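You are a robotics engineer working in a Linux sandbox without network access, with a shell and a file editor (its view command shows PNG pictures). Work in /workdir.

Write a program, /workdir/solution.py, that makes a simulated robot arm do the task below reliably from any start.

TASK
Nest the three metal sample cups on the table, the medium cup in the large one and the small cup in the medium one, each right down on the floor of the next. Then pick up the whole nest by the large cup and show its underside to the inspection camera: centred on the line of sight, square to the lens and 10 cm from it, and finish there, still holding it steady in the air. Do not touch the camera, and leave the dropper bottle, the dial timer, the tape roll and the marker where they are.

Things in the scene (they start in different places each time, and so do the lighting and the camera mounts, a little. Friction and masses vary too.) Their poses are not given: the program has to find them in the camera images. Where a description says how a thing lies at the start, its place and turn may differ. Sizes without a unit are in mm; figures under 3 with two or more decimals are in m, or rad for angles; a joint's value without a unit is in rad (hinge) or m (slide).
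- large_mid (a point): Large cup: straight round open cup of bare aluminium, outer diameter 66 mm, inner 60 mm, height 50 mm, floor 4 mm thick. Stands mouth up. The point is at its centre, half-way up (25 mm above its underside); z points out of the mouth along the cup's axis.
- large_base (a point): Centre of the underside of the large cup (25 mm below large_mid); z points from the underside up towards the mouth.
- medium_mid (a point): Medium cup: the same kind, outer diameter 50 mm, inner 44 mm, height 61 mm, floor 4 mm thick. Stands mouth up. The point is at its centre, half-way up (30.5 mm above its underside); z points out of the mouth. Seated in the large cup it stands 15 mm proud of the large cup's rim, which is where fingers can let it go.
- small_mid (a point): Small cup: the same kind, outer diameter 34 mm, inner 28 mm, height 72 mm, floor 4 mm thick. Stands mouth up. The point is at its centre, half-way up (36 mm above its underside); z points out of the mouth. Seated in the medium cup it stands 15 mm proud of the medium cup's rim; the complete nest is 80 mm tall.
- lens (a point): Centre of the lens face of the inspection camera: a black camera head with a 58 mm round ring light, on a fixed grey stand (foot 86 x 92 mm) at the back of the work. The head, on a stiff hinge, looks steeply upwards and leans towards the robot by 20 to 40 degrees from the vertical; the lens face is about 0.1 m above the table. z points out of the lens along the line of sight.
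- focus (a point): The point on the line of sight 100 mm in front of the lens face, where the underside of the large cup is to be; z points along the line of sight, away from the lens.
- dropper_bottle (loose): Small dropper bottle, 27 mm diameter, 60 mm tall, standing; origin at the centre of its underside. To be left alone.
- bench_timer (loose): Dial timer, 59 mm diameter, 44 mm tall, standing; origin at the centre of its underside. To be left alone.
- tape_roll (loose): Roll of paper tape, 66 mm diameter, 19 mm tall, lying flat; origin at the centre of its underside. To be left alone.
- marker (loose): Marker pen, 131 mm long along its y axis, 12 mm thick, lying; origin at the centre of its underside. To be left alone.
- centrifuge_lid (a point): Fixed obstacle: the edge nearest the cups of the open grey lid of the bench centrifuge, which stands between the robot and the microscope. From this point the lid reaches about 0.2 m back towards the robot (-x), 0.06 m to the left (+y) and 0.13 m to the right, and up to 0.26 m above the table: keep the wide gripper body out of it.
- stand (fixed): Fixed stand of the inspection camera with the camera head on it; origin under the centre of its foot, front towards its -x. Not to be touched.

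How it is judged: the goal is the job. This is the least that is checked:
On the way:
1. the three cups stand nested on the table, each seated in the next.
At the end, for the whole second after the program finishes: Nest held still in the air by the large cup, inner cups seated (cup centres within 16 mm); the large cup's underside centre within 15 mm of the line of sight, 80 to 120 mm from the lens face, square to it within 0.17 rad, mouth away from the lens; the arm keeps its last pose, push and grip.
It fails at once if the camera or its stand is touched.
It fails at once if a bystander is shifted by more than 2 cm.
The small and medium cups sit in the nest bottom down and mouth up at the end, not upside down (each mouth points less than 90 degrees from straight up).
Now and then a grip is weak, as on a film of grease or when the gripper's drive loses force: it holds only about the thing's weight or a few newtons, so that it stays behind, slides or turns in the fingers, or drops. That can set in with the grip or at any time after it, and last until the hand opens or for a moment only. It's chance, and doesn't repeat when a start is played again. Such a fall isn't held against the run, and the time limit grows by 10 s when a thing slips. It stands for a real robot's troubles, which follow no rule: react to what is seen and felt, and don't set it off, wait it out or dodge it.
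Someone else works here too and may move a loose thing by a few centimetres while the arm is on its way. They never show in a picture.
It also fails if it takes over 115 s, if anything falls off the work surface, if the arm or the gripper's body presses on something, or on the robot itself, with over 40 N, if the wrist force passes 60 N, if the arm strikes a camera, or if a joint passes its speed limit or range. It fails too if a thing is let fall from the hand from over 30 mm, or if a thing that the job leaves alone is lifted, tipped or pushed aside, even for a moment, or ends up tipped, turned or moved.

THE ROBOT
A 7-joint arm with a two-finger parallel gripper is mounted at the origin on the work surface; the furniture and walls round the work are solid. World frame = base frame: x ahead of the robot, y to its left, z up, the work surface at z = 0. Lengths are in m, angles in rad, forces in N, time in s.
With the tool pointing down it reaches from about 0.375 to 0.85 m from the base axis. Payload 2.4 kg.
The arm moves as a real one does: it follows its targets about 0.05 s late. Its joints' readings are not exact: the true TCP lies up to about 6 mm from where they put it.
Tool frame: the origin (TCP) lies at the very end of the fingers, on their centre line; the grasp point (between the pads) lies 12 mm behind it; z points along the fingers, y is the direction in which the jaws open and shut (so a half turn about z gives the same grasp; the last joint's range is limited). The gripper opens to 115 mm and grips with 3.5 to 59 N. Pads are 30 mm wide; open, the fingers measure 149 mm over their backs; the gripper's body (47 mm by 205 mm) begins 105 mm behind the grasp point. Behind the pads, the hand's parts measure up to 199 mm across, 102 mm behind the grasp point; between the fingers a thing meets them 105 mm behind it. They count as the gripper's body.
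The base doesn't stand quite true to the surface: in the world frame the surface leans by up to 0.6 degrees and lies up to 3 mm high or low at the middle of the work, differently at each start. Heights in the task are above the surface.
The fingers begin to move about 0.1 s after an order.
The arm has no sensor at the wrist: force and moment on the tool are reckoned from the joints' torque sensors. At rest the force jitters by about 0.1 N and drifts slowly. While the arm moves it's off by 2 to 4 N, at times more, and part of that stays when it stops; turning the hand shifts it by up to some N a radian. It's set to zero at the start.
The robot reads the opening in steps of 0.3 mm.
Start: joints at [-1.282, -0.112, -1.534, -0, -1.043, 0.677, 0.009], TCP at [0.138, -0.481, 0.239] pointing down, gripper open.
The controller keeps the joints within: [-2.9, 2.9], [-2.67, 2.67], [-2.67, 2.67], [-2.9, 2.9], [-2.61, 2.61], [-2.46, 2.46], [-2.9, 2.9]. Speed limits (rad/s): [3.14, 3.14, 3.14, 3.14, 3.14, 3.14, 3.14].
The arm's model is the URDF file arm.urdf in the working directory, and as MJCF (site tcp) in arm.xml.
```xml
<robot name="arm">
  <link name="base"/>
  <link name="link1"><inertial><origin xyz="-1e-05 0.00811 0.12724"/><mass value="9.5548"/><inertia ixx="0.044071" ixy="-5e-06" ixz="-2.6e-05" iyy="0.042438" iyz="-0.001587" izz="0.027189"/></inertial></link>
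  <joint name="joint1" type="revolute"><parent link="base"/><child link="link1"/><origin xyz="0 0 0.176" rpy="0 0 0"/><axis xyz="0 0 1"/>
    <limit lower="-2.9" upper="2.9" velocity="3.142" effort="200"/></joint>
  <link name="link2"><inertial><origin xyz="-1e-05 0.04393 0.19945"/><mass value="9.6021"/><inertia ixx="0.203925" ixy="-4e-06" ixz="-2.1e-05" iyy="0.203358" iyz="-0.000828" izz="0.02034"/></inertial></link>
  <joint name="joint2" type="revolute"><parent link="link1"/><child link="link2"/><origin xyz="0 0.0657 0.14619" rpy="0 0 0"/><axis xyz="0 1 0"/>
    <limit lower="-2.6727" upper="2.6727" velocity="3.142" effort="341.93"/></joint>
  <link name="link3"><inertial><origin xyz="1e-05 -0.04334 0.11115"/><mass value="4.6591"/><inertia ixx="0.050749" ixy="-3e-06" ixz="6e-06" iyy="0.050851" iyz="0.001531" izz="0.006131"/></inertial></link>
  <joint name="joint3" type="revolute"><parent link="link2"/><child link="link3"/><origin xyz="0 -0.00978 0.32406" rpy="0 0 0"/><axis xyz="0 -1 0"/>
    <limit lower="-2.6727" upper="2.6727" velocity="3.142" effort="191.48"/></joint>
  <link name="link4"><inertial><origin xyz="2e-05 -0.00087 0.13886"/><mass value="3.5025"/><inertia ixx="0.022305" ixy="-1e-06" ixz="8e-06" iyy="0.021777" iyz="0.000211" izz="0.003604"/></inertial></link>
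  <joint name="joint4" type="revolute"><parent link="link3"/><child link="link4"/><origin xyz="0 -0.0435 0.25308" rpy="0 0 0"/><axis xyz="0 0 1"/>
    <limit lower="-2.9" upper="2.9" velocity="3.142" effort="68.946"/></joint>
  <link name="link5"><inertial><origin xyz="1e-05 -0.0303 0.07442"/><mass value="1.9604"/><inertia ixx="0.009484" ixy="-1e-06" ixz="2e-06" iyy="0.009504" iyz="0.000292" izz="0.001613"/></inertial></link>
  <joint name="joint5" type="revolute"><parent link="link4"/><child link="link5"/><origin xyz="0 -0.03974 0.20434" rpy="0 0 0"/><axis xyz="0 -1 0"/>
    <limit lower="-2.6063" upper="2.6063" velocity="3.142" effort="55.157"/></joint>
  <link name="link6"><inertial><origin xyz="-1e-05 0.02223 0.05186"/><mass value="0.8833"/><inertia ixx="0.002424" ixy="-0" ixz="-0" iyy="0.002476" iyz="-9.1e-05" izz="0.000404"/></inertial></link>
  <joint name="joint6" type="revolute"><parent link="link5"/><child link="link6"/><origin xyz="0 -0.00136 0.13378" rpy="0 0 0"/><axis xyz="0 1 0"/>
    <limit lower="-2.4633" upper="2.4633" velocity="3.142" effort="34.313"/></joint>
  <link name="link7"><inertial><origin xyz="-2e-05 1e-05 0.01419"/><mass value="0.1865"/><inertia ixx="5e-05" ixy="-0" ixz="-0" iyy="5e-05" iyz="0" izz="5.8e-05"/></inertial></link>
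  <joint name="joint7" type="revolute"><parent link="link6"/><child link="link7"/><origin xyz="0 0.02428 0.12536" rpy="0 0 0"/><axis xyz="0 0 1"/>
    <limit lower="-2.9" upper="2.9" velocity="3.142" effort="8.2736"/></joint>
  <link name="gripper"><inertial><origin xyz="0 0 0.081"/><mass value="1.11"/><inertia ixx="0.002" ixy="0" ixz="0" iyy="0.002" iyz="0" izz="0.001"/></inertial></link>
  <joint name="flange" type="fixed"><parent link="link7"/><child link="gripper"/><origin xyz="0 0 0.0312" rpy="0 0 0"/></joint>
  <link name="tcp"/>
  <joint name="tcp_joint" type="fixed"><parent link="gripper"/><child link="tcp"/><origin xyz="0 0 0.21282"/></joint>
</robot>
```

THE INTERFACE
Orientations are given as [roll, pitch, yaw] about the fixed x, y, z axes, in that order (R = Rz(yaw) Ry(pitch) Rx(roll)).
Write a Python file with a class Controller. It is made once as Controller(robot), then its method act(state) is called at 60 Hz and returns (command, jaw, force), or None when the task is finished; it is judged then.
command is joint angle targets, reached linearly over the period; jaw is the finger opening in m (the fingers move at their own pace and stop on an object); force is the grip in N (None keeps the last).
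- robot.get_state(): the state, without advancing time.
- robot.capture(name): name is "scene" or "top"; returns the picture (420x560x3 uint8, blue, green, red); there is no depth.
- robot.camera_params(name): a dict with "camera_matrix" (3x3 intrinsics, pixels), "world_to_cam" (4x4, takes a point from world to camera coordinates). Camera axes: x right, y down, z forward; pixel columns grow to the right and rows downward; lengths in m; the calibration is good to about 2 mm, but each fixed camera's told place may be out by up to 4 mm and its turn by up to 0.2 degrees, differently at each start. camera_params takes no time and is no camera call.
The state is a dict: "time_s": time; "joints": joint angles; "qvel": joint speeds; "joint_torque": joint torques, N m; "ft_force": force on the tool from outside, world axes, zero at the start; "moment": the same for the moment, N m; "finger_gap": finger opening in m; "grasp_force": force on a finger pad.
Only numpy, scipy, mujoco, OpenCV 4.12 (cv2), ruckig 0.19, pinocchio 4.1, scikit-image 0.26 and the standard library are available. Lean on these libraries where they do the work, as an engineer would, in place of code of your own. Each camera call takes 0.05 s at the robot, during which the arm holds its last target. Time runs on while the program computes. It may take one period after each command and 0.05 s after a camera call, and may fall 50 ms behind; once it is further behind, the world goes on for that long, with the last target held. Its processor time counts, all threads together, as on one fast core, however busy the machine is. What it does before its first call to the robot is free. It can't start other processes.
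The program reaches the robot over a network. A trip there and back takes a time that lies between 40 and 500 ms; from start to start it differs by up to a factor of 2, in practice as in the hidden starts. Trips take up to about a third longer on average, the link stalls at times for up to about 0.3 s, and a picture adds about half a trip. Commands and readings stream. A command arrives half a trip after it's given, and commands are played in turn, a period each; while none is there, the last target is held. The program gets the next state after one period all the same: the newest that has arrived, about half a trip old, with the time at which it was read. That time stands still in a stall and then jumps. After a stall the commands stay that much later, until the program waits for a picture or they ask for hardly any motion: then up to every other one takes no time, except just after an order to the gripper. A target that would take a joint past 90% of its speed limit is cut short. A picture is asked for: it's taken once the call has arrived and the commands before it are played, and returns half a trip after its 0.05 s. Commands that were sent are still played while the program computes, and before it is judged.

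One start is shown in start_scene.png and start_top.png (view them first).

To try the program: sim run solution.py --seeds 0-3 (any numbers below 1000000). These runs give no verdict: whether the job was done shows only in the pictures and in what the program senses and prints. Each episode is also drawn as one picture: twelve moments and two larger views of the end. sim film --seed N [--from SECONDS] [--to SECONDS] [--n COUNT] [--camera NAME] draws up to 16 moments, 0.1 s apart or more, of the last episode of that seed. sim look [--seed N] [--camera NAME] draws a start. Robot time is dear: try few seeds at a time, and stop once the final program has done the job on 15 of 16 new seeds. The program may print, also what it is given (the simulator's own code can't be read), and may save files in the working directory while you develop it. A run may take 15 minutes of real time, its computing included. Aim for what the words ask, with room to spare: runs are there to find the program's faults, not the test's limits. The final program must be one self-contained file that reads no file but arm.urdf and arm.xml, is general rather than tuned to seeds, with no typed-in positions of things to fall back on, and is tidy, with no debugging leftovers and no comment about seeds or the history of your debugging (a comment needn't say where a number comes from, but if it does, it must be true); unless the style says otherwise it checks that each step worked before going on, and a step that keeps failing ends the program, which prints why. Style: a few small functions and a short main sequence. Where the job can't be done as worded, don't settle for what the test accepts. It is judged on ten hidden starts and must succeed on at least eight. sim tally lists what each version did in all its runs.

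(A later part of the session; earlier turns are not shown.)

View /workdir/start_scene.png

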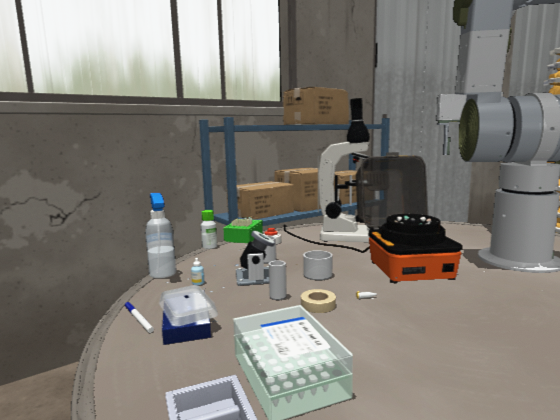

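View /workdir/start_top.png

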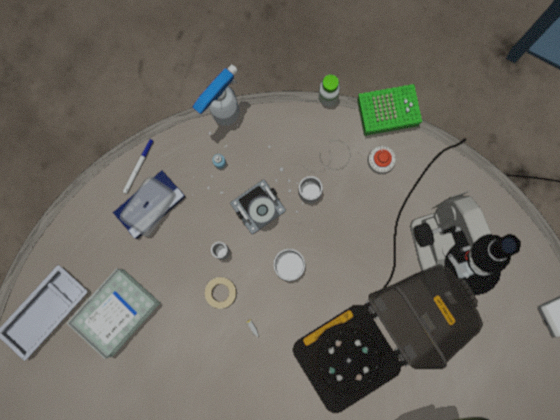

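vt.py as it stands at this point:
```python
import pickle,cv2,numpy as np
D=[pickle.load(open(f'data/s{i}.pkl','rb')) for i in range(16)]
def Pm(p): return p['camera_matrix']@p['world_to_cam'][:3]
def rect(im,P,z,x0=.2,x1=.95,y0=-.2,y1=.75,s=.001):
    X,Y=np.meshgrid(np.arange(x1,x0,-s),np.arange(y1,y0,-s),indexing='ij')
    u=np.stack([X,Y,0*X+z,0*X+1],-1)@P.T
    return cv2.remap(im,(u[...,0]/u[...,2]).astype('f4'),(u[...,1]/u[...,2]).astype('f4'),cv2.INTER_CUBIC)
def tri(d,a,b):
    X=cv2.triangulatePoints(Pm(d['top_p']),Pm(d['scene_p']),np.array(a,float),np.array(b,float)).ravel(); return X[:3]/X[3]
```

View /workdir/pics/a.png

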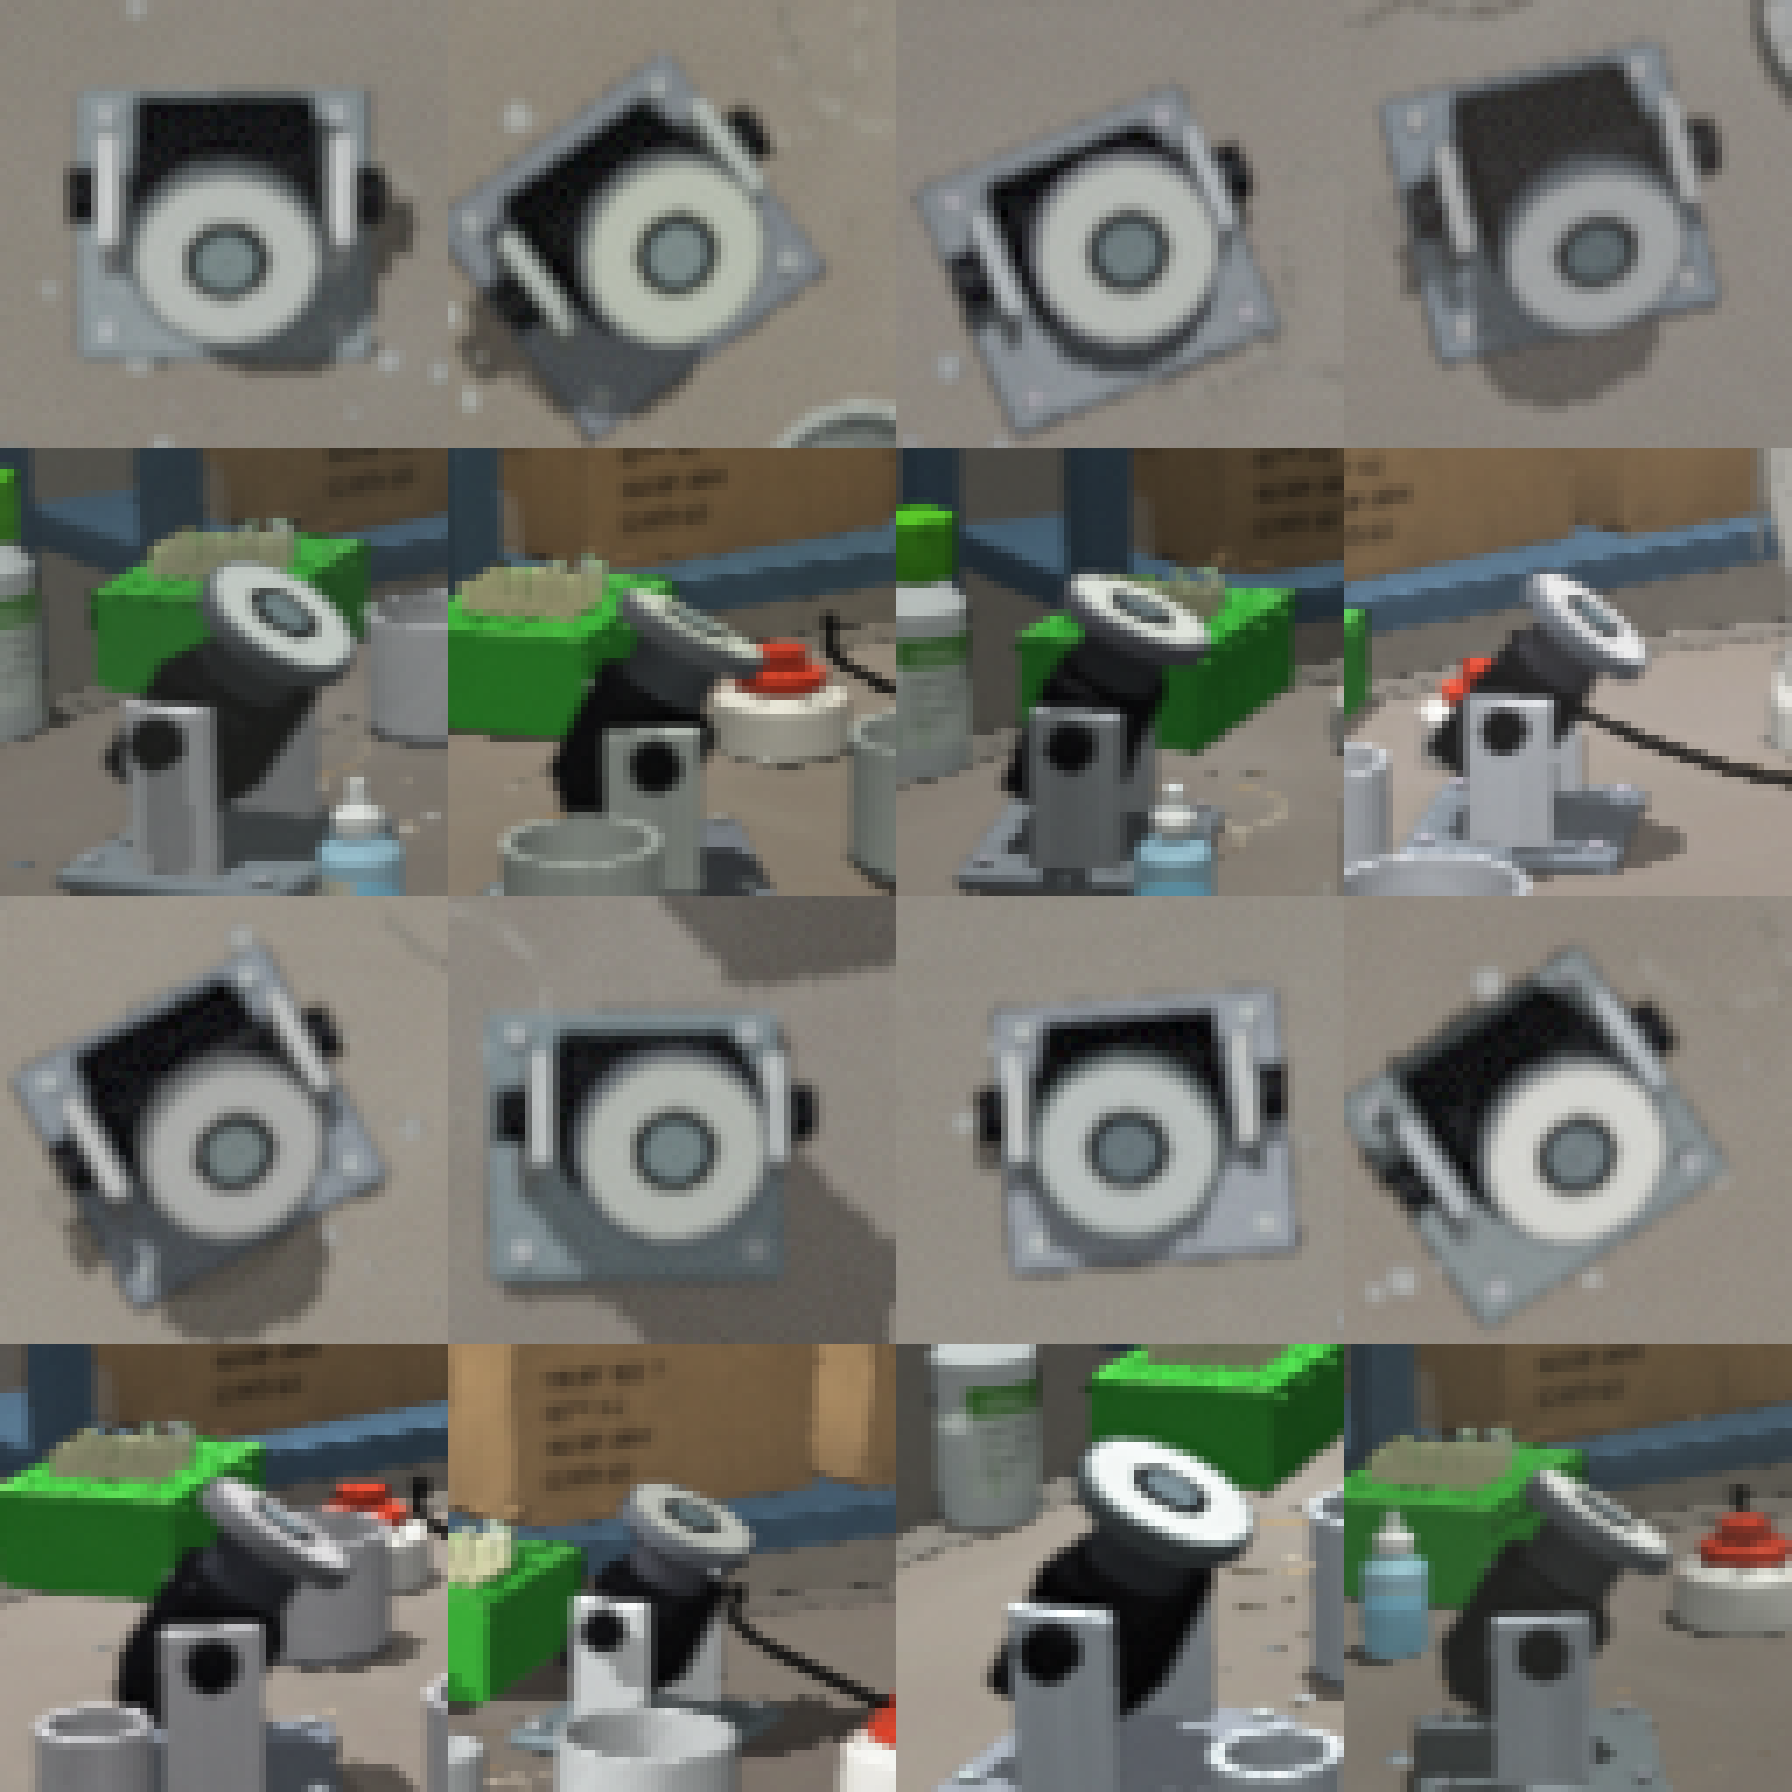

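```bash
cd /workdir; cat > lens.py <<'E'
from vt import *
from scipy import ndimage as ni, optimize as op
from scipy.spatial.transform import Rotation as Rot
np.set_printoptions(precision=1,suppress=True,linewidth=200)
A=np.linspace(0,2*np.pi,40,endpoint=False);C=np.c_[np.cos(A),np.sin(A),0*A]
class V:
    def __init__(s,d,n):
        s.P=Pm(d[n+'_p']);s.im=np.mean(d[n][:2],0).astype('f4');s.g=ni.spline_filter(s.im[...,0]*.5+s.im[...,2]*.5)
        s.c=ni.spline_filter(s.im[...,0]-s.im[...,2])
    def pr(s,X): u=X@s.P[:,:3].T+s.P[:,3];return u[...,:2]/u[...,2:]
    def at(s,u,g=None): return ni.map_coordinates(s.g if g is None else g,[u[...,1],u[...,0]],prefilter=False)
    def step(s,X,off=0):
        u=s.pr(X)+off;t=np.roll(u,-1,-2)-np.roll(u,1,-2);n=t[...,::-1]*[-1,1];n/=np.linalg.norm(n,axis=-1,keepdims=True)
        return s.at(u-.7*n)-s.at(u+.7*n)
def RR(yaw,t): return Rot.from_euler('yz',[-t,yaw]).as_matrix()
def sat(x): return np.tanh(x/60).mean(-1)
def ring(v,c,R,ro=.028,ri=.0125,dz=0,off=0):
    return sat(v.step(c+ro*C@R.T-dz*R[:,2],off))*2-sat(v.step(c+ri*C@R.T,off))
L0=[(.608,.294),(.586,.256),(.654,.236),(.664,.24),(.615,.354),(.608,.244),(.555,.147),(.646,.24),(.605,.273),(.57,.302),(.634,.192),(.608,.114),(.588,.404),(.638,.342),(.576,.278),(.586,.224)]
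def nm(f,x,st):
    x=np.array(x,float);r=op.minimize(lambda x:-f(x),x,method='Nelder-Mead',options=dict(initial_simplex=np.vstack([x,x+np.diag(st)]),xatol=1e-5,fatol=1e-5,maxfev=3000));return r.x,-r.fun
if __name__=='__main__':
  res=[];ims=[]
  for i,d in enumerate(D):
    T,S=V(d,'top'),V(d,'scene')
    g=np.mgrid[-12:13,-12:13].reshape(2,-1).T*.002+L0[i];g=np.c_[g,0*g[:,0]+.095]
    c=g[np.argmax(ring(T,g[:,None],RR(.2,.5)))]
    x,_=nm(lambda x:ring(T,np.r_[x[:2],.095],RR(.2,x[2]),x[3],x[4]),[*c[:2],.5,.028,.012],[.001,.001,.1,.001,.001]);c=np.r_[x[:2],.095];rad=x[3:]
    # posts
    def posts(x,w=.034,l=.012):
        R=RR(x[2],0);s=np.linspace(-l,l,7);X=np.array([[a,b,.065] for a in s for b in(-x[3],x[3])])@R.T+[x[0],x[1],0]
        f=lambda dy,dx=0:T.at(T.pr(X+dy*R[:,1]+dx*R[:,0]))
        E=np.array([[a*x[4],b,.065] for a in(-1,1) for b in(-x[3],x[3])])@R.T+[x[0],x[1],0];e=np.array([-1,-1,1,1])[:,None]*R[:,0]*.0015
        return sat(f(0)-f(.005))+sat(f(0)-f(-.005))+.5*sat(T.at(T.pr(E-e))-T.at(T.pr(E+e)))
    b=max(([c[0]+o*np.cos(y),c[1]+o*np.sin(y),y,.034,.017] for y in np.arange(-.5,1.1,.05) for o in np.arange(.01,.04,.004)),key=posts)
    px,ps=nm(posts,b,[.001,.001,.03,.001,.001])
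    offs=np.mgrid[-6:7,-8:9].reshape(2,-1).T
    best=max(((ring(S,c,RR(px[2],t),off=offs[:,None]).max(),t) for t in np.arange(.3,.8,.04)));t=best[1]
    o=offs[ring(S,c,RR(px[2],t),off=offs[:,None]).argmax()]
    sx,ss=nm(lambda x:ring(S,c,RR(x[2],x[3]),off=x[:2]),[*o,px[2],t],[.5,.5,.05,.05])
    X=tri(d,T.pr(c),S.pr(c)+sx[:2]); rel=RR(px[2],0).T@(c-[px[0],px[1],0])
    print(i,'rad',rad*1e3,'post',px[3:]*1e3,'yaw',np.degrees([px[2],sx[2]]),'tilt',np.degrees(sx[3:]),'off',sx[:2],'z',X[2:]*1e3,'rel',rel[:2]*1e3,f'{ps:.2f} {ss:.2f}')
    res.append([sx[3],rel[0],X[2]])
    for v,off in((T,0),(S,sx[:2])):
        u=v.pr(c).astype(int)-28;im=cv2.resize(v.im[u[1]:u[1]+56,u[0]:u[0]+56].astype('u1'),None,fx=5,fy=5,interpolation=cv2.INTER_CUBIC)
        for r in(.028,.0125):
            for p in v.pr(c+r*C@RR(sx[2],sx[3]).T)+off: cv2.circle(im,tuple(((p-u+.5)*5).astype(int)),1,(0,0,255),-1)
        ims.append(im)
  cv2.imwrite('pics/a.png',np.vstack([np.hstack(ims[j:j+8]) for j in range(0,32,8)]))
  r=np.array(res);p=np.polyfit(np.sin(r[:,0]),r[:,1],1);print(p*1e3,(np.polyval(p,np.sin(r[:,0]))-r[:,1])*1e3);p=np.polyfit(np.cos(r[:,0]),r[:,2],1);print(p*1e3)
E
python3 lens.py
```

View /workdir/pics/a.png

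```text
0 rad [26.3 12.4] post [35.2 16.6] yaw [0.3 2.7] tilt [34.] off [3.1 0.5] z [94.3] rel [-26.1  -1. ] 2.19 2.53
1 rad [26.2 12.2] post [35.2 16.7] yaw [35.3 34.4] tilt [25.4] off [-0.8  0.7] z [93.1] rel [-20.4   0.4] 2.08 2.01
2 rad [27.  12.5] post [35.2 16.7] yaw [4.  6.3] tilt [32.3] off [1.7 3. ] z [87.2] rel [-23.9  -0.4] 2.04 2.70
3 rad [27.2 12.3] post [35.1 16.3] yaw [22.  19.2] tilt [24.1] off [-0.9 -1. ] z [97.4] rel [-17.    0.9] 2.02 2.84
4 rad [26.6 12.3] post [34.7 16.7] yaw [3.2 2.5] tilt [30.4] off [-1.7 -1.6] z [98.3] rel [-22.8  -0.4] 2.11 2.91
5 rad [27.3 12.4] post [34.9 16.9] yaw [10.8  9.7] tilt [22.5] off [-1.8 -1. ] z [97.3] rel [-16.2   0.3] 2.17 2.90
6 rad [26.3 12.4] post [35.  16.7] yaw [14.1 14.2] tilt [37.1] off [-1.1 -0. ] z [94.8] rel [-28.3   1. ] 2.05 2.66
7 rad [27.  12.3] post [35.  17.1] yaw [8.9 8.8] tilt [27.3] off [1.9 0. ] z [95.3] rel [-20.3   0.4] 2.18 2.94
8 rad [26.5 12.1] post [35.  17.1] yaw [29.6 28.2] tilt [35.6] off [-1.6  0.2] z [93.9] rel [-26.6   0.7] 2.25 2.43
9 rad [26.3 12.3] post [34.9 16.9] yaw [28.8 27.7] tilt [33.2] off [2.9 1.9] z [91.1] rel [-24.6   0.7] 2.17 2.46
10 rad [27.  12.5] post [35.  16.9] yaw [5.4 7.3] tilt [29.7] off [ 0.9 -0.3] z [96.] rel [-22.7   0.4] 2.17 2.81
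11 rad [26.5 12.4] post [35.3 16.8] yaw [1.1 2.7] tilt [23.8] off [-1.2 -0.2] z [95.4] rel [-18.6   0.2] 2.14 2.49
12 rad [26.4 12.1] post [34.9 17.1] yaw [6.4 8.4] tilt [29.1] off [ 1.5 -1.6] z [98.9] rel [-20.6  -0. ] 2.12 2.86
13 rad [27.  12.3] post [35.  16.5] yaw [9.5 9.9] tilt [22.1] off [ 2.5 -1.3] z [99.] rel [-16.3  -0. ] 2.11 2.91
14 rad [26.4 11.9] post [35.1 16.6] yaw [32.4 30.2] tilt [32.1] off [-0.2  0.1] z [94.6] rel [-24.1   0.7] 2.14 2.32
15 rad [26.9 12.5] post [34.7 16.8] yaw [1.5 2.2] tilt [30.9] off [1.8 2.2] z [89.5] rel [-23.2  -0.1] 2.09 2.89
[-50.7   2.8] [ 0.6  1.4 -0.4 -0.9 -0.1 -0.4  0.5 -0.2 -0.2 -0.4  0.4  1.  -1.2  0.  -0.1  0. ]
[37.1 62.5]
```

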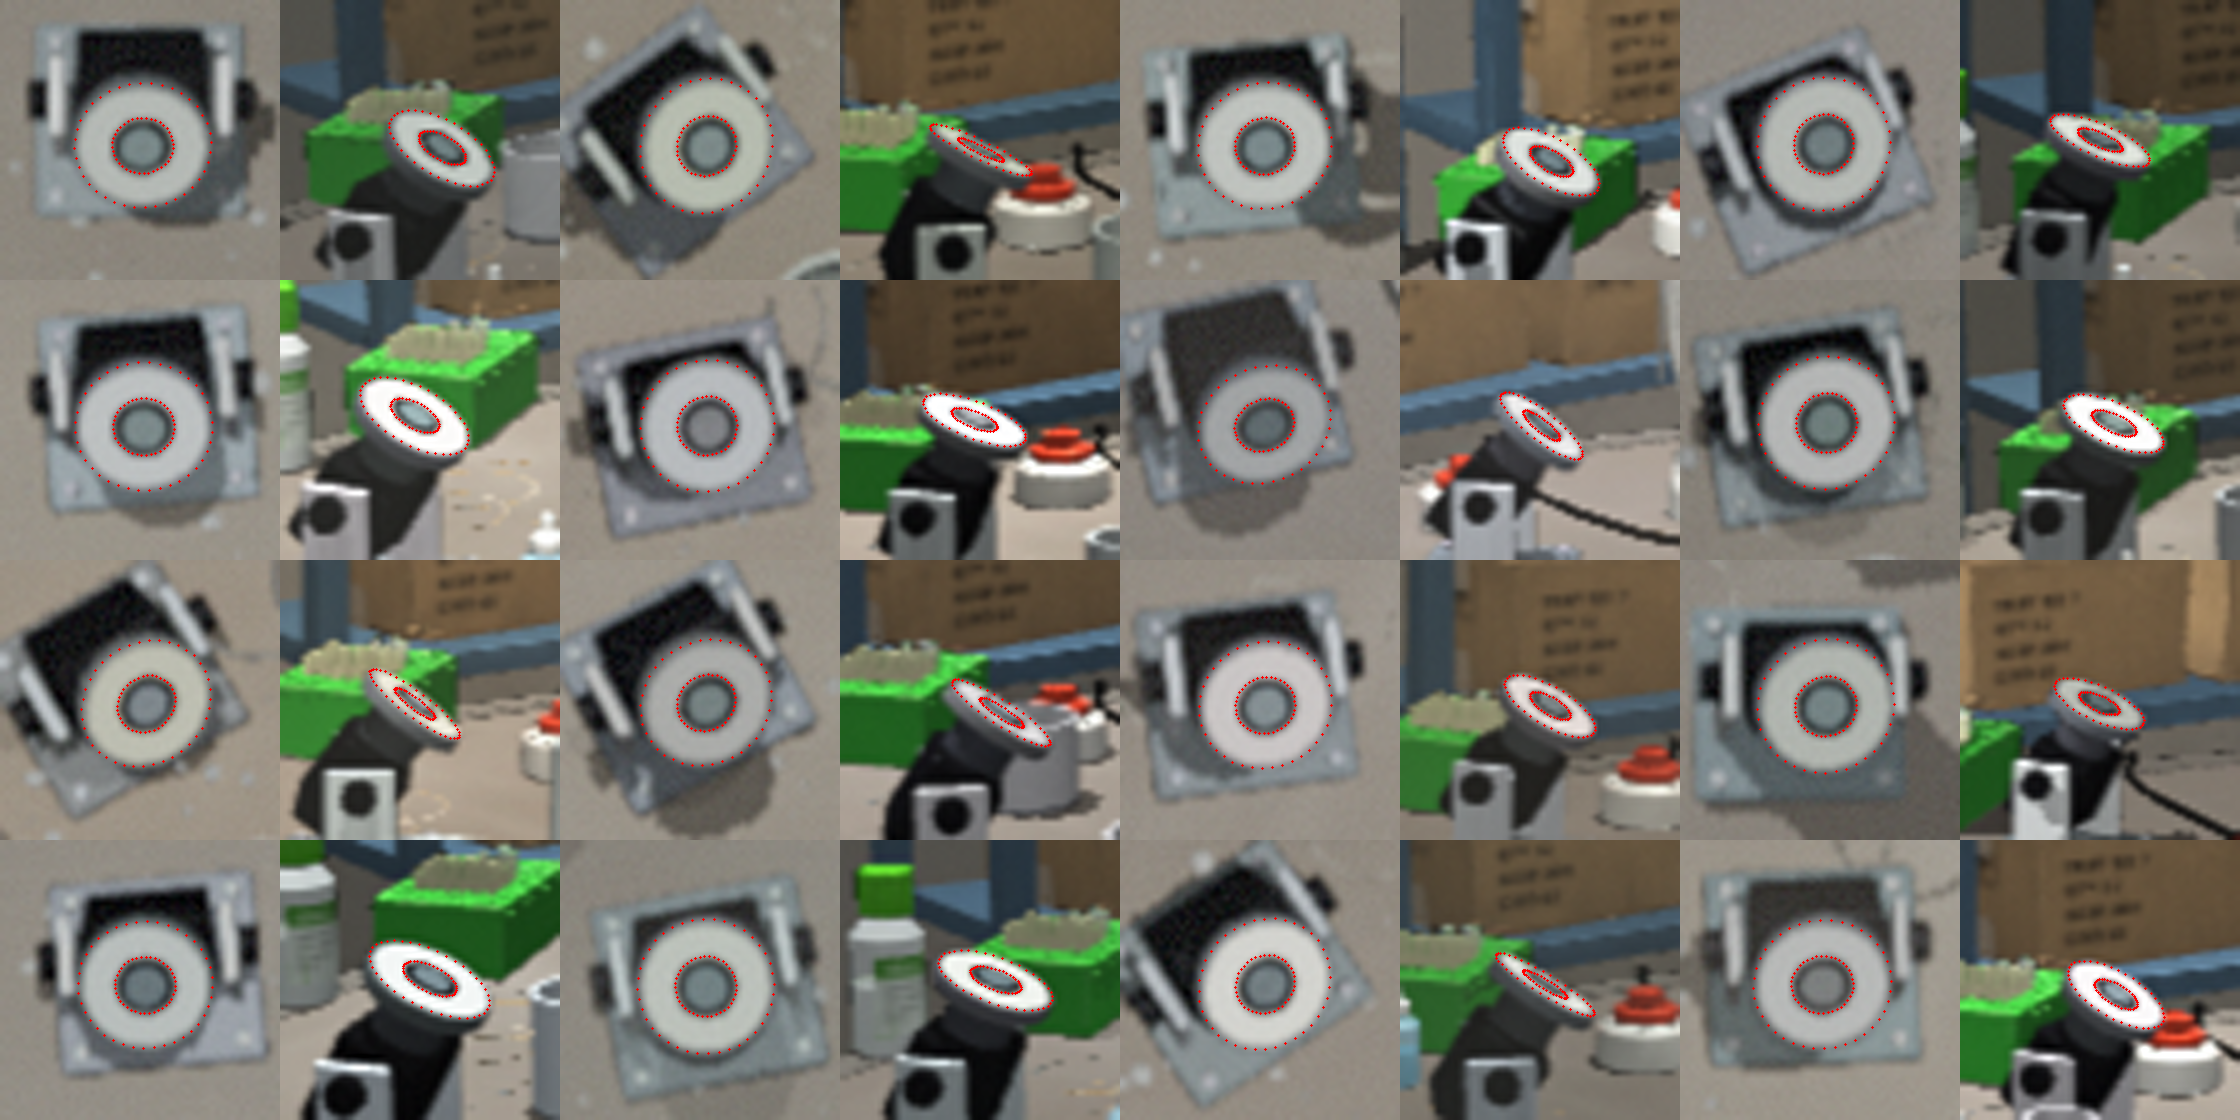

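```bash
cd /workdir; cat > part1.py <<'E'
"""Nest three cups and show the underside of the nest to the inspection camera.

All planning is done in the frame of the top camera, with z above the table; `Arm.offset`, measured
on the large cup, turns that into the arm's own frame. A pose is (x, y, z, yaw, lean_x, lean_y): the
hand points down, is turned by yaw and then leant by the rotation vector (lean_x, lean_y, 0).
Everything that moves the arm is a generator that yields once per control period.
"""
from collections import namedtuple

import cv2
import mujoco
import numpy as np
from scipy import ndimage, optimize
from scipy.spatial import cKDTree
from scipy.spatial.transform import Rotation

Cup = namedtuple("Cup", "name radius height nested_rim")
LARGE = Cup("large", 0.033, 0.050, 0.050)
MEDIUM = Cup("medium", 0.025, 0.061, 0.065)
SMALL = Cup("small", 0.017, 0.072, 0.080)
WALL = 0.003

Lens = namedtuple("Lens", "centre axis foot pixel_shift")
Obstacle = namedtuple("Obstacle", "cup points radius height")
Survey = namedtuple("Survey", "cups obstacles scene")

SEARCH_CENTRE, SEARCH_SIZE = (0.52, 0.31), (0.50, 0.64)  # the part of the table that is searched
HINGE_HEIGHT, HEAD_LENGTH = 0.056, 0.045                 # build of the inspection camera
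RING_RADIUS, LENS_RADIUS = 0.027, 0.0123
POST_TOP, POST_HALF_LENGTH, POST_HALF_SPAN = 0.065, 0.017, 0.035
LID_HEIGHT = 0.26
UP = np.array([0.0, 0.0, 1.0])


class Failure(Exception):
    """The job cannot go on."""


class Setback(Exception):
    """A step went wrong and can be tried again."""


def circle(count):
    angles = np.linspace(0, 2 * np.pi, count, endpoint=False)
    return np.c_[np.cos(angles), np.sin(angles), np.zeros(count)]


# ---------------------------------------------------------------- seeing

class Picture:
    """A camera picture with its calibration."""

    def __init__(self, robot, name):
        params = robot.camera_params(name)
        self.matrix = params["camera_matrix"] @ params["world_to_cam"][:3]
        self.colour = robot.capture(name).astype(np.float32)
        self.grey = cv2.GaussianBlur(self.colour[..., 0], (0, 0), 0.5)  # metal stands out best in blue

    def project(self, points):
        pixels = points @ self.matrix[:, :3].T + self.matrix[:, 3]
        return pixels[..., :2] / pixels[..., 2:]

    def sample(self, pixels):
        return ndimage.map_coordinates(self.grey, [pixels[..., 1], pixels[..., 0]], order=1, mode="nearest")

    def plan_view(self, image, corner, step, shape):
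        """The image on a level grid whose cell [i, j] lies at corner + step * (i, j, 0)."""
        to_world = np.array([[0, step, corner[0]], [step, 0, corner[1]], [0, 0, corner[2]], [0, 0, 1]])
        return cv2.warpPerspective(image, self.matrix @ to_world, shape[::-1],
                                   flags=cv2.INTER_LINEAR | cv2.WARP_INVERSE_MAP)

    def edge(self, loop, shift=0.0):
        """By how much each point of a closed loop, seen from above, is brighter inside than outside."""
        pixels = self.project(loop) + shift
        normal = (np.roll(pixels, -1, -2) - np.roll(pixels, 1, -2))[..., ::-1] * [-1, 1]
        normal *= 0.7 / np.linalg.norm(normal, axis=-1, keepdims=True)
        return self.sample(pixels - normal) - self.sample(pixels + normal)


def grid(centre, size, step, height):
    """Corner, shape and (x, y) of the cells of a level grid."""
    shape = tuple(int(round(side / step)) + 1 for side in size)
    corner = np.r_[np.subtract(centre, np.divide(size, 2)), height]
    return corner, shape, corner[:2] + step * np.indices(shape).transpose(1, 2, 0)


def ring_scores(top, radii, corner, step, shape):
    """How much each cell looks like the centre of a bright ring (at most 1); radii: inside, on, outside."""
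    image, total = np.log(top.grey + 10), 0
    for direction in circle(24):
        inside, on, outside = (top.plan_view(image, corner + r * direction, step, shape) for r in radii)
        total = total + 0.6 * np.tanh((on - outside) / 0.15) + 0.4 * np.tanh((on - inside) / 0.15)
    return total / 24


def find_ring(top, radii, height, allowed, centre=SEARCH_CENTRE, size=SEARCH_SIZE):
    """Centre and score of the best bright ring among the places that `allowed` lets through."""
    for step in (0.002, 0.0002):
        corner, shape, cells = grid(centre, size, step, height)
        scores = np.where(allowed(cells), ring_scores(top, radii, corner, step, shape), -1)
        centre, size = cells.reshape(-1, 2)[scores.argmax()], (0.006, 0.006)
    return centre, scores.max()


def clutter(top):
    """Obstacles told from the table by colour: the dark centrifuge, coloured things and pale flat things."""
    corner, shape, _ = grid(SEARCH_CENTRE, SEARCH_SIZE, 0.003, 0.0)
    table = np.median(top.plan_view(top.colour, corner, 0.003, shape), axis=(0, 1))
    ratio = cv2.GaussianBlur(top.colour, (0, 0), 0.8) / table
    high, low = ratio.max(axis=2), ratio.min(axis=2)
    kinds = {"dark": (high < 0.53, 13, LID_HEIGHT),
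             "coloured": ((high > 1.5 * low) & (high > 0.6), 3, 0.06),
             "pale": (high > 1.2, 4, 0.02)}
    found = {}
    for kind, (mask, width, height) in kinds.items():
        mask = cv2.morphologyEx(mask.astype(np.uint8), cv2.MORPH_OPEN, np.ones((width, width)))
        points = []
        for level in (0.4 * height, height):
            corner, shape, cells = grid(SEARCH_CENTRE, np.add(SEARCH_SIZE, 0.3), 0.005, level)
            points.append(cells[top.plan_view(mask, corner, 0.005, shape) > 0])
        found[kind] = Obstacle(None, cKDTree(np.vstack(points)), 0.004, height)
    return found


def gap_to(obstacle, points):
    """Level distance from points to an obstacle, counted up to 0.1 m."""
    distance, _ = obstacle.points.query(points[..., :2], distance_upper_bound=0.1 + obstacle.radius)
    return np.minimum(distance - obstacle.radius, 0.1)


def disc(centre, radius, height, cup=None):
    return Obstacle(cup, cKDTree([centre]), radius, height)


def head_frame(foot, yaw, tilt):
    turn = Rotation.from_euler("yz", [-tilt, yaw]).as_matrix()
    return np.r_[foot, HINGE_HEIGHT] + HEAD_LENGTH * turn[:, 2], turn


def agreement(contrast):
    return np.tanh(contrast / 60).mean(axis=-1)


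def ring_light_fit(picture, centre, turn, shift=0.0):
    loop = circle(40) @ turn.T
    return (2 * agreement(picture.edge(centre + RING_RADIUS * loop, shift))
            - agreement(picture.edge(centre + LENS_RADIUS * loop, shift)))


def posts_fit(top, foot, yaw):
    """How well two bright bars lie where the tops of the stand's posts would be."""
    ahead, left = np.array([[np.cos(yaw), np.sin(yaw), 0], [-np.sin(yaw), np.cos(yaw), 0]])
    middles = np.r_[foot, POST_TOP] + POST_HALF_SPAN * np.array([left, -left])
    bars = (middles + np.linspace(-0.012, 0.012, 7)[:, None, None] * ahead).reshape(-1, 3)

    def brighter(points, others):
        return agreement(top.sample(top.project(points)) - top.sample(top.project(others)))

    sides = sum(brighter(bars, bars + side * 0.005 * left) for side in (-1, 1))
    ends = sum(brighter(middles + end * (POST_HALF_LENGTH - 0.0015) * ahead,
                        middles + end * (POST_HALF_LENGTH + 0.0015) * ahead) for end in (-1, 1))
    return sides + ends / 4


def find_lens(top, scene):
    """Fit the stand and its hinged head to both pictures; the scene picture may be shifted against the top."""
    coloured = clutter(top)["coloured"]
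    spot, _ = find_ring(top, (0.0105, 0.0165, 0.031), HINGE_HEIGHT + 0.87 * HEAD_LENGTH,
                        lambda cells: gap_to(coloured, cells) > 0.012)

    def fit_top(p):
        return ring_light_fit(top, *head_frame(p[:2], p[2], p[3])) + posts_fit(top, p[:2], p[2])

    def fit_both(p):
        return fit_top(p) + ring_light_fit(scene, *head_frame(p[:2], p[2], p[3]), p[4:])

    guess = max((np.r_[spot + HEAD_LENGTH * np.sin(tilt) * np.array([np.cos(yaw), np.sin(yaw)]), yaw, tilt]
                 for yaw in np.arange(-0.8, 1.3, 0.06) for tilt in np.radians([21, 25.5, 30, 34.5, 39])), key=fit_top)
    shifts = np.indices((15, 15)).reshape(2, -1).T - 7.0
    scores = ring_light_fit(scene, *head_frame(guess[:2], guess[2], guess[3]), shifts[:, None])
    guess = np.r_[guess, shifts[scores.argmax()]]
    simplex = np.vstack([guess, guess + np.diag([0.001, 0.001, 0.04, 0.04, 0.5, 0.5])])
    best = optimize.minimize(lambda p: -fit_both(p), guess, method="Nelder-Mead",
                             options={"initial_simplex": simplex, "xatol": 2e-3, "fatol": 1e-3})
    if -best.fun < 4.0 or not np.radians(16) < best.x[3] < np.radians(44):
        raise Failure("the inspection camera was not found")
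    centre, turn = head_frame(best.x[:2], best.x[2], best.x[3])
    DBG('lens',best.x[:2].round(4),np.degrees(best.x[2:4]).round(1),best.x[4:].round(1),round(-best.fun,2),best.nfev)
    return Lens(centre, turn[:, 2], best.x[:2], best.x[4:])


def survey(top, scene, lens):
    """Find the upright cups, as the centres of their rims, and everything the hand has to avoid."""
    found = clutter(top)
    stand = disc(lens.foot, 0.066, 0.125)
    cups, taken = {}, [disc(lens.foot, 0.04, 0.0), found["coloured"], found["dark"]]
    for cup, outer in ((LARGE, None), (MEDIUM, LARGE), (SMALL, MEDIUM)):
        radii = cup.radius + np.array([-0.0055, -WALL / 2, 0.0025])
        rim = cup.height
        spot, score = find_ring(top, radii, rim, lambda cells: np.all(
            [gap_to(other, cells) > cup.radius - 0.008 for other in taken], axis=0))
        DBG(cup.name,spot.round(4),score.round(2))
        if outer in cups:
            nested_rim = cups[outer][2] + cup.nested_rim - outer.nested_rim
            inside, inside_score = find_ring(top, radii, nested_rim, lambda cells: True,
                                             cups[outer][:2], (0.008, 0.008))
            DBG('  inside',inside.round(4),inside_score.round(2))
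            if inside_score > score:
                spot, score, rim = inside, inside_score, nested_rim
        if score > 0.38:
            cups[cup] = np.r_[spot, rim]
            taken.append(disc(spot, cup.radius, rim, cup))
    discs = taken[3:]
    pale = found["pale"].points.data
    pale = pale[np.all([gap_to(other, pale) > 0.012 for other in discs + [stand]], axis=0)]
    obstacles = [stand, found["dark"], found["coloured"]._replace(radius=0.012),
                 found["pale"]._replace(points=cKDTree(pale))] + discs
    return Survey(cups, obstacles, scene)

DBG=lambda *a:print(*a,end=' | ')
E
cat > tv.py <<'E'
from part1 import *
from vt import D,Pm,rect
import time
class R:
    def __init__(s,d):s.d=d
    def camera_params(s,n):return s.d[n+'_p']
    def capture(s,n):return s.d[n][0]
if __name__=='__main__':
  cv2.setNumThreads(0);t=[]
  for i,d in enumerate(D):
    t0=time.process_time();T,S=Picture(R(d),'top'),Picture(R(d),'scene');l=find_lens(T,S);t1=time.process_time();s=survey(T,S,l);print(f'{t1-t0:.2f} {time.process_time()-t1:.2f}')
    im=rect(d['top'][0],T.matrix,0.03,.2,.85,-.1,.7,.0016)
    for o,c in zip(s.obstacles,[(0,255,255),(0,0,255),(255,0,255),(0,255,0)]+[(255,255,0)]*3):
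        for p in o.points.data: cv2.circle(im,(int((.7-p[1])/.0016),int((.85-p[0])/.0016)),int(o.radius/.0016) if o.points.n==1 else 0,c)
    t.append(im)
  cv2.imwrite('pics/a.png',np.vstack([np.hstack(t[j:j+4]) for j in range(0,16,4)]))
E
python3 tv.py
```

View /workdir/pics/a.png

```text
lens [0.626  0.2951] [ 0.5 34.9] [ 3.3 -0.4] 6.38 208 | large [0.6282 0.1186] 0.75 | medium [0.5032 0.2942] 0.76 |   inside [0.6336 0.1176] 0.23 | small [0.4558 0.3794] 0.79 |   inside [0.4962 0.2894] 0.36 | 1.87 0.90
lens [0.5978 0.2684] [34.7 26.3] [-0.7  1.3] 5.26 244 | large [0.51   0.1998] 0.64 | medium [0.5504 0.3962] 0.75 |   inside [0.503  0.2068] 0.28 | small [0.3558 0.2336] 0.74 |   inside [0.5516 0.4032] 0.24 | 1.03 0.94
lens [0.6715 0.2383] [ 4.4 31.9] [1.7 2.7] 6.42 252 | large [0.5724 0.3846] 0.78 | medium [0.5728 0.1302] 0.86 |   inside [0.5784 0.3856] 0.23 | small [0.4592 0.3584] 0.93 |   inside [0.5786 0.1274] 0.26 | 0.85 0.89
lens [0.6736 0.2468] [20.5 23.3] [-1.2 -0.1] 6.36 235 | large [0.5252 0.2582] 0.53 | medium [0.4334 0.507 ] 0.66 |   inside [0.5186 0.259 ] 0.43 | small [0.5528 0.1434] 0.67 |   inside [0.432 0.513] 0.25 | 0.60 0.62
lens [0.6264 0.3483] [ 2.8 30.5] [-1.6 -1.6] 6.77 235 | large [0.4728 0.4422] 0.61 | medium [0.4938 0.1592] 0.65 |   inside [0.468  0.4352] 0.44 | small [0.3896 0.236 ] 0.53 |   inside [0.4872 0.1652] 0.46 | 0.58 0.65
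lens [0.6173 0.2481] [10.2 22.2] [-2.1  0. ] 6.89 182 | large [0.4766 0.5256] 0.59 | medium [0.4432 0.1322] 0.66 |   inside [0.4834 0.5266] 0.19 | small [0.4816 0.3272] 0.74 |   inside [0.4502 0.1312] 0.22 | 0.58 0.99
lens [0.5779 0.1499] [13.5 37.9] [-0.8 -1.1] 5.89 320 | large [0.527  0.3452] 0.55 | medium [0.6104 0.2642] 0.63 |   inside [0.52   0.3424] 0.35 | small [0.378  0.3838] 0.6 |   inside [0.616  0.2624] 0.18 | 1.09 0.66
lens [0.6601 0.2444] [ 8.7 27.1] [1.8 0.5] 7.03 194 | large [0.466  0.3142] 0.53 | medium [0.566  0.2178] 0.68 |   inside [0.4622 0.3136] 0.4 | small [0.481  0.4804] 0.72 |   inside [0.571  0.2144] 0.21 | 0.47 0.62
lens [0.6182 0.2851] [28.8 35.6] [-1.5 -0.6] 5.99 188 | large [0.5314 0.3662] 0.69 | medium [0.3616 0.279 ] 0.49 |   inside [0.5244 0.3606] 0.46 | small [0.5238 0.2256] 0.74 |   inside [0.3624 0.278 ] 0.4 | 0.62 0.61
lens [0.5853 0.3118] [27.9 32.7] [3.  1.5] 5.82 303 | large [0.632 0.149] 0.61 | medium [0.461  0.3518] 0.66 |   inside [0.634  0.1438] 0.16 | small [0.5464 0.4564] 0.86 |   inside [0.454 0.35 ] 0.3 | 0.94 0.91
lens [0.6505 0.1965] [ 4.9 30.4] [ 0.8 -0.3] 6.63 248 | large [0.4224 0.387 ] 0.65 | medium [0.5434 0.3462] 0.76 |   inside [0.4222 0.3862] 0.37 | small [0.5568 0.1272] 0.82 |   inside [0.5458 0.3532] 0.29 | 0.87 1.03
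lens [0.6207 0.1188] [ 0.6 25. ] [-1.4  0.4] 5.98 371 | large [0.5502 0.2576] 0.78 | medium [0.448  0.4118] 0.89 |   inside [0.5536 0.2506] 0.31 | small [0.5712 0.3692] 0.92 |   inside [0.4514 0.4182] 0.23 | 1.14 1.00
lens [0.6035 0.4032] [ 6.4 27.6] [ 1.5 -1.2] 6.89 282 | large [0.4686 0.3756] 0.58 | medium [0.569  0.2888] 0.68 |   inside [0.4624 0.3734] 0.39 | small [0.4808 0.5196] 0.71 |   inside [0.5714 0.2818] 0.2 | 0.95 0.96
lens [0.6479 0.3443] [ 9.4 22.2] [ 2.1 -0.3] 6.81 289 | large [0.5942 0.1964] 0.69 | medium [0.391  0.3376] 0.65 |   inside [0.5872 0.2016] 0.45 | small [0.5232 0.4572] 0.76 |   inside [0.393  0.3362] 0.41 | 0.93 1.08
lens [0.5896 0.2905] [31.5 32.7] [-0.1 -0.2] 5.92 243 | large [0.387  0.4422] 0.77 | medium [0.433  0.2712] 0.76 |   inside [0.394  0.4434] 0.36 | small [0.471 0.494] 0.91 |   inside [0.436  0.2762] 0.07 | 0.92 1.08
lens [0.604  0.2259] [ 1.5 31.3] [1.8 2.1] 6.57 191 | large [0.4484 0.3686] 0.59 | medium [0.5186 0.1272] 0.61 |   inside [0.4436 0.3678] 0.3 | small [0.5348 0.3652] 0.7 |   inside [0.5116 0.1342] 0.37 | 0.73 1.08
```

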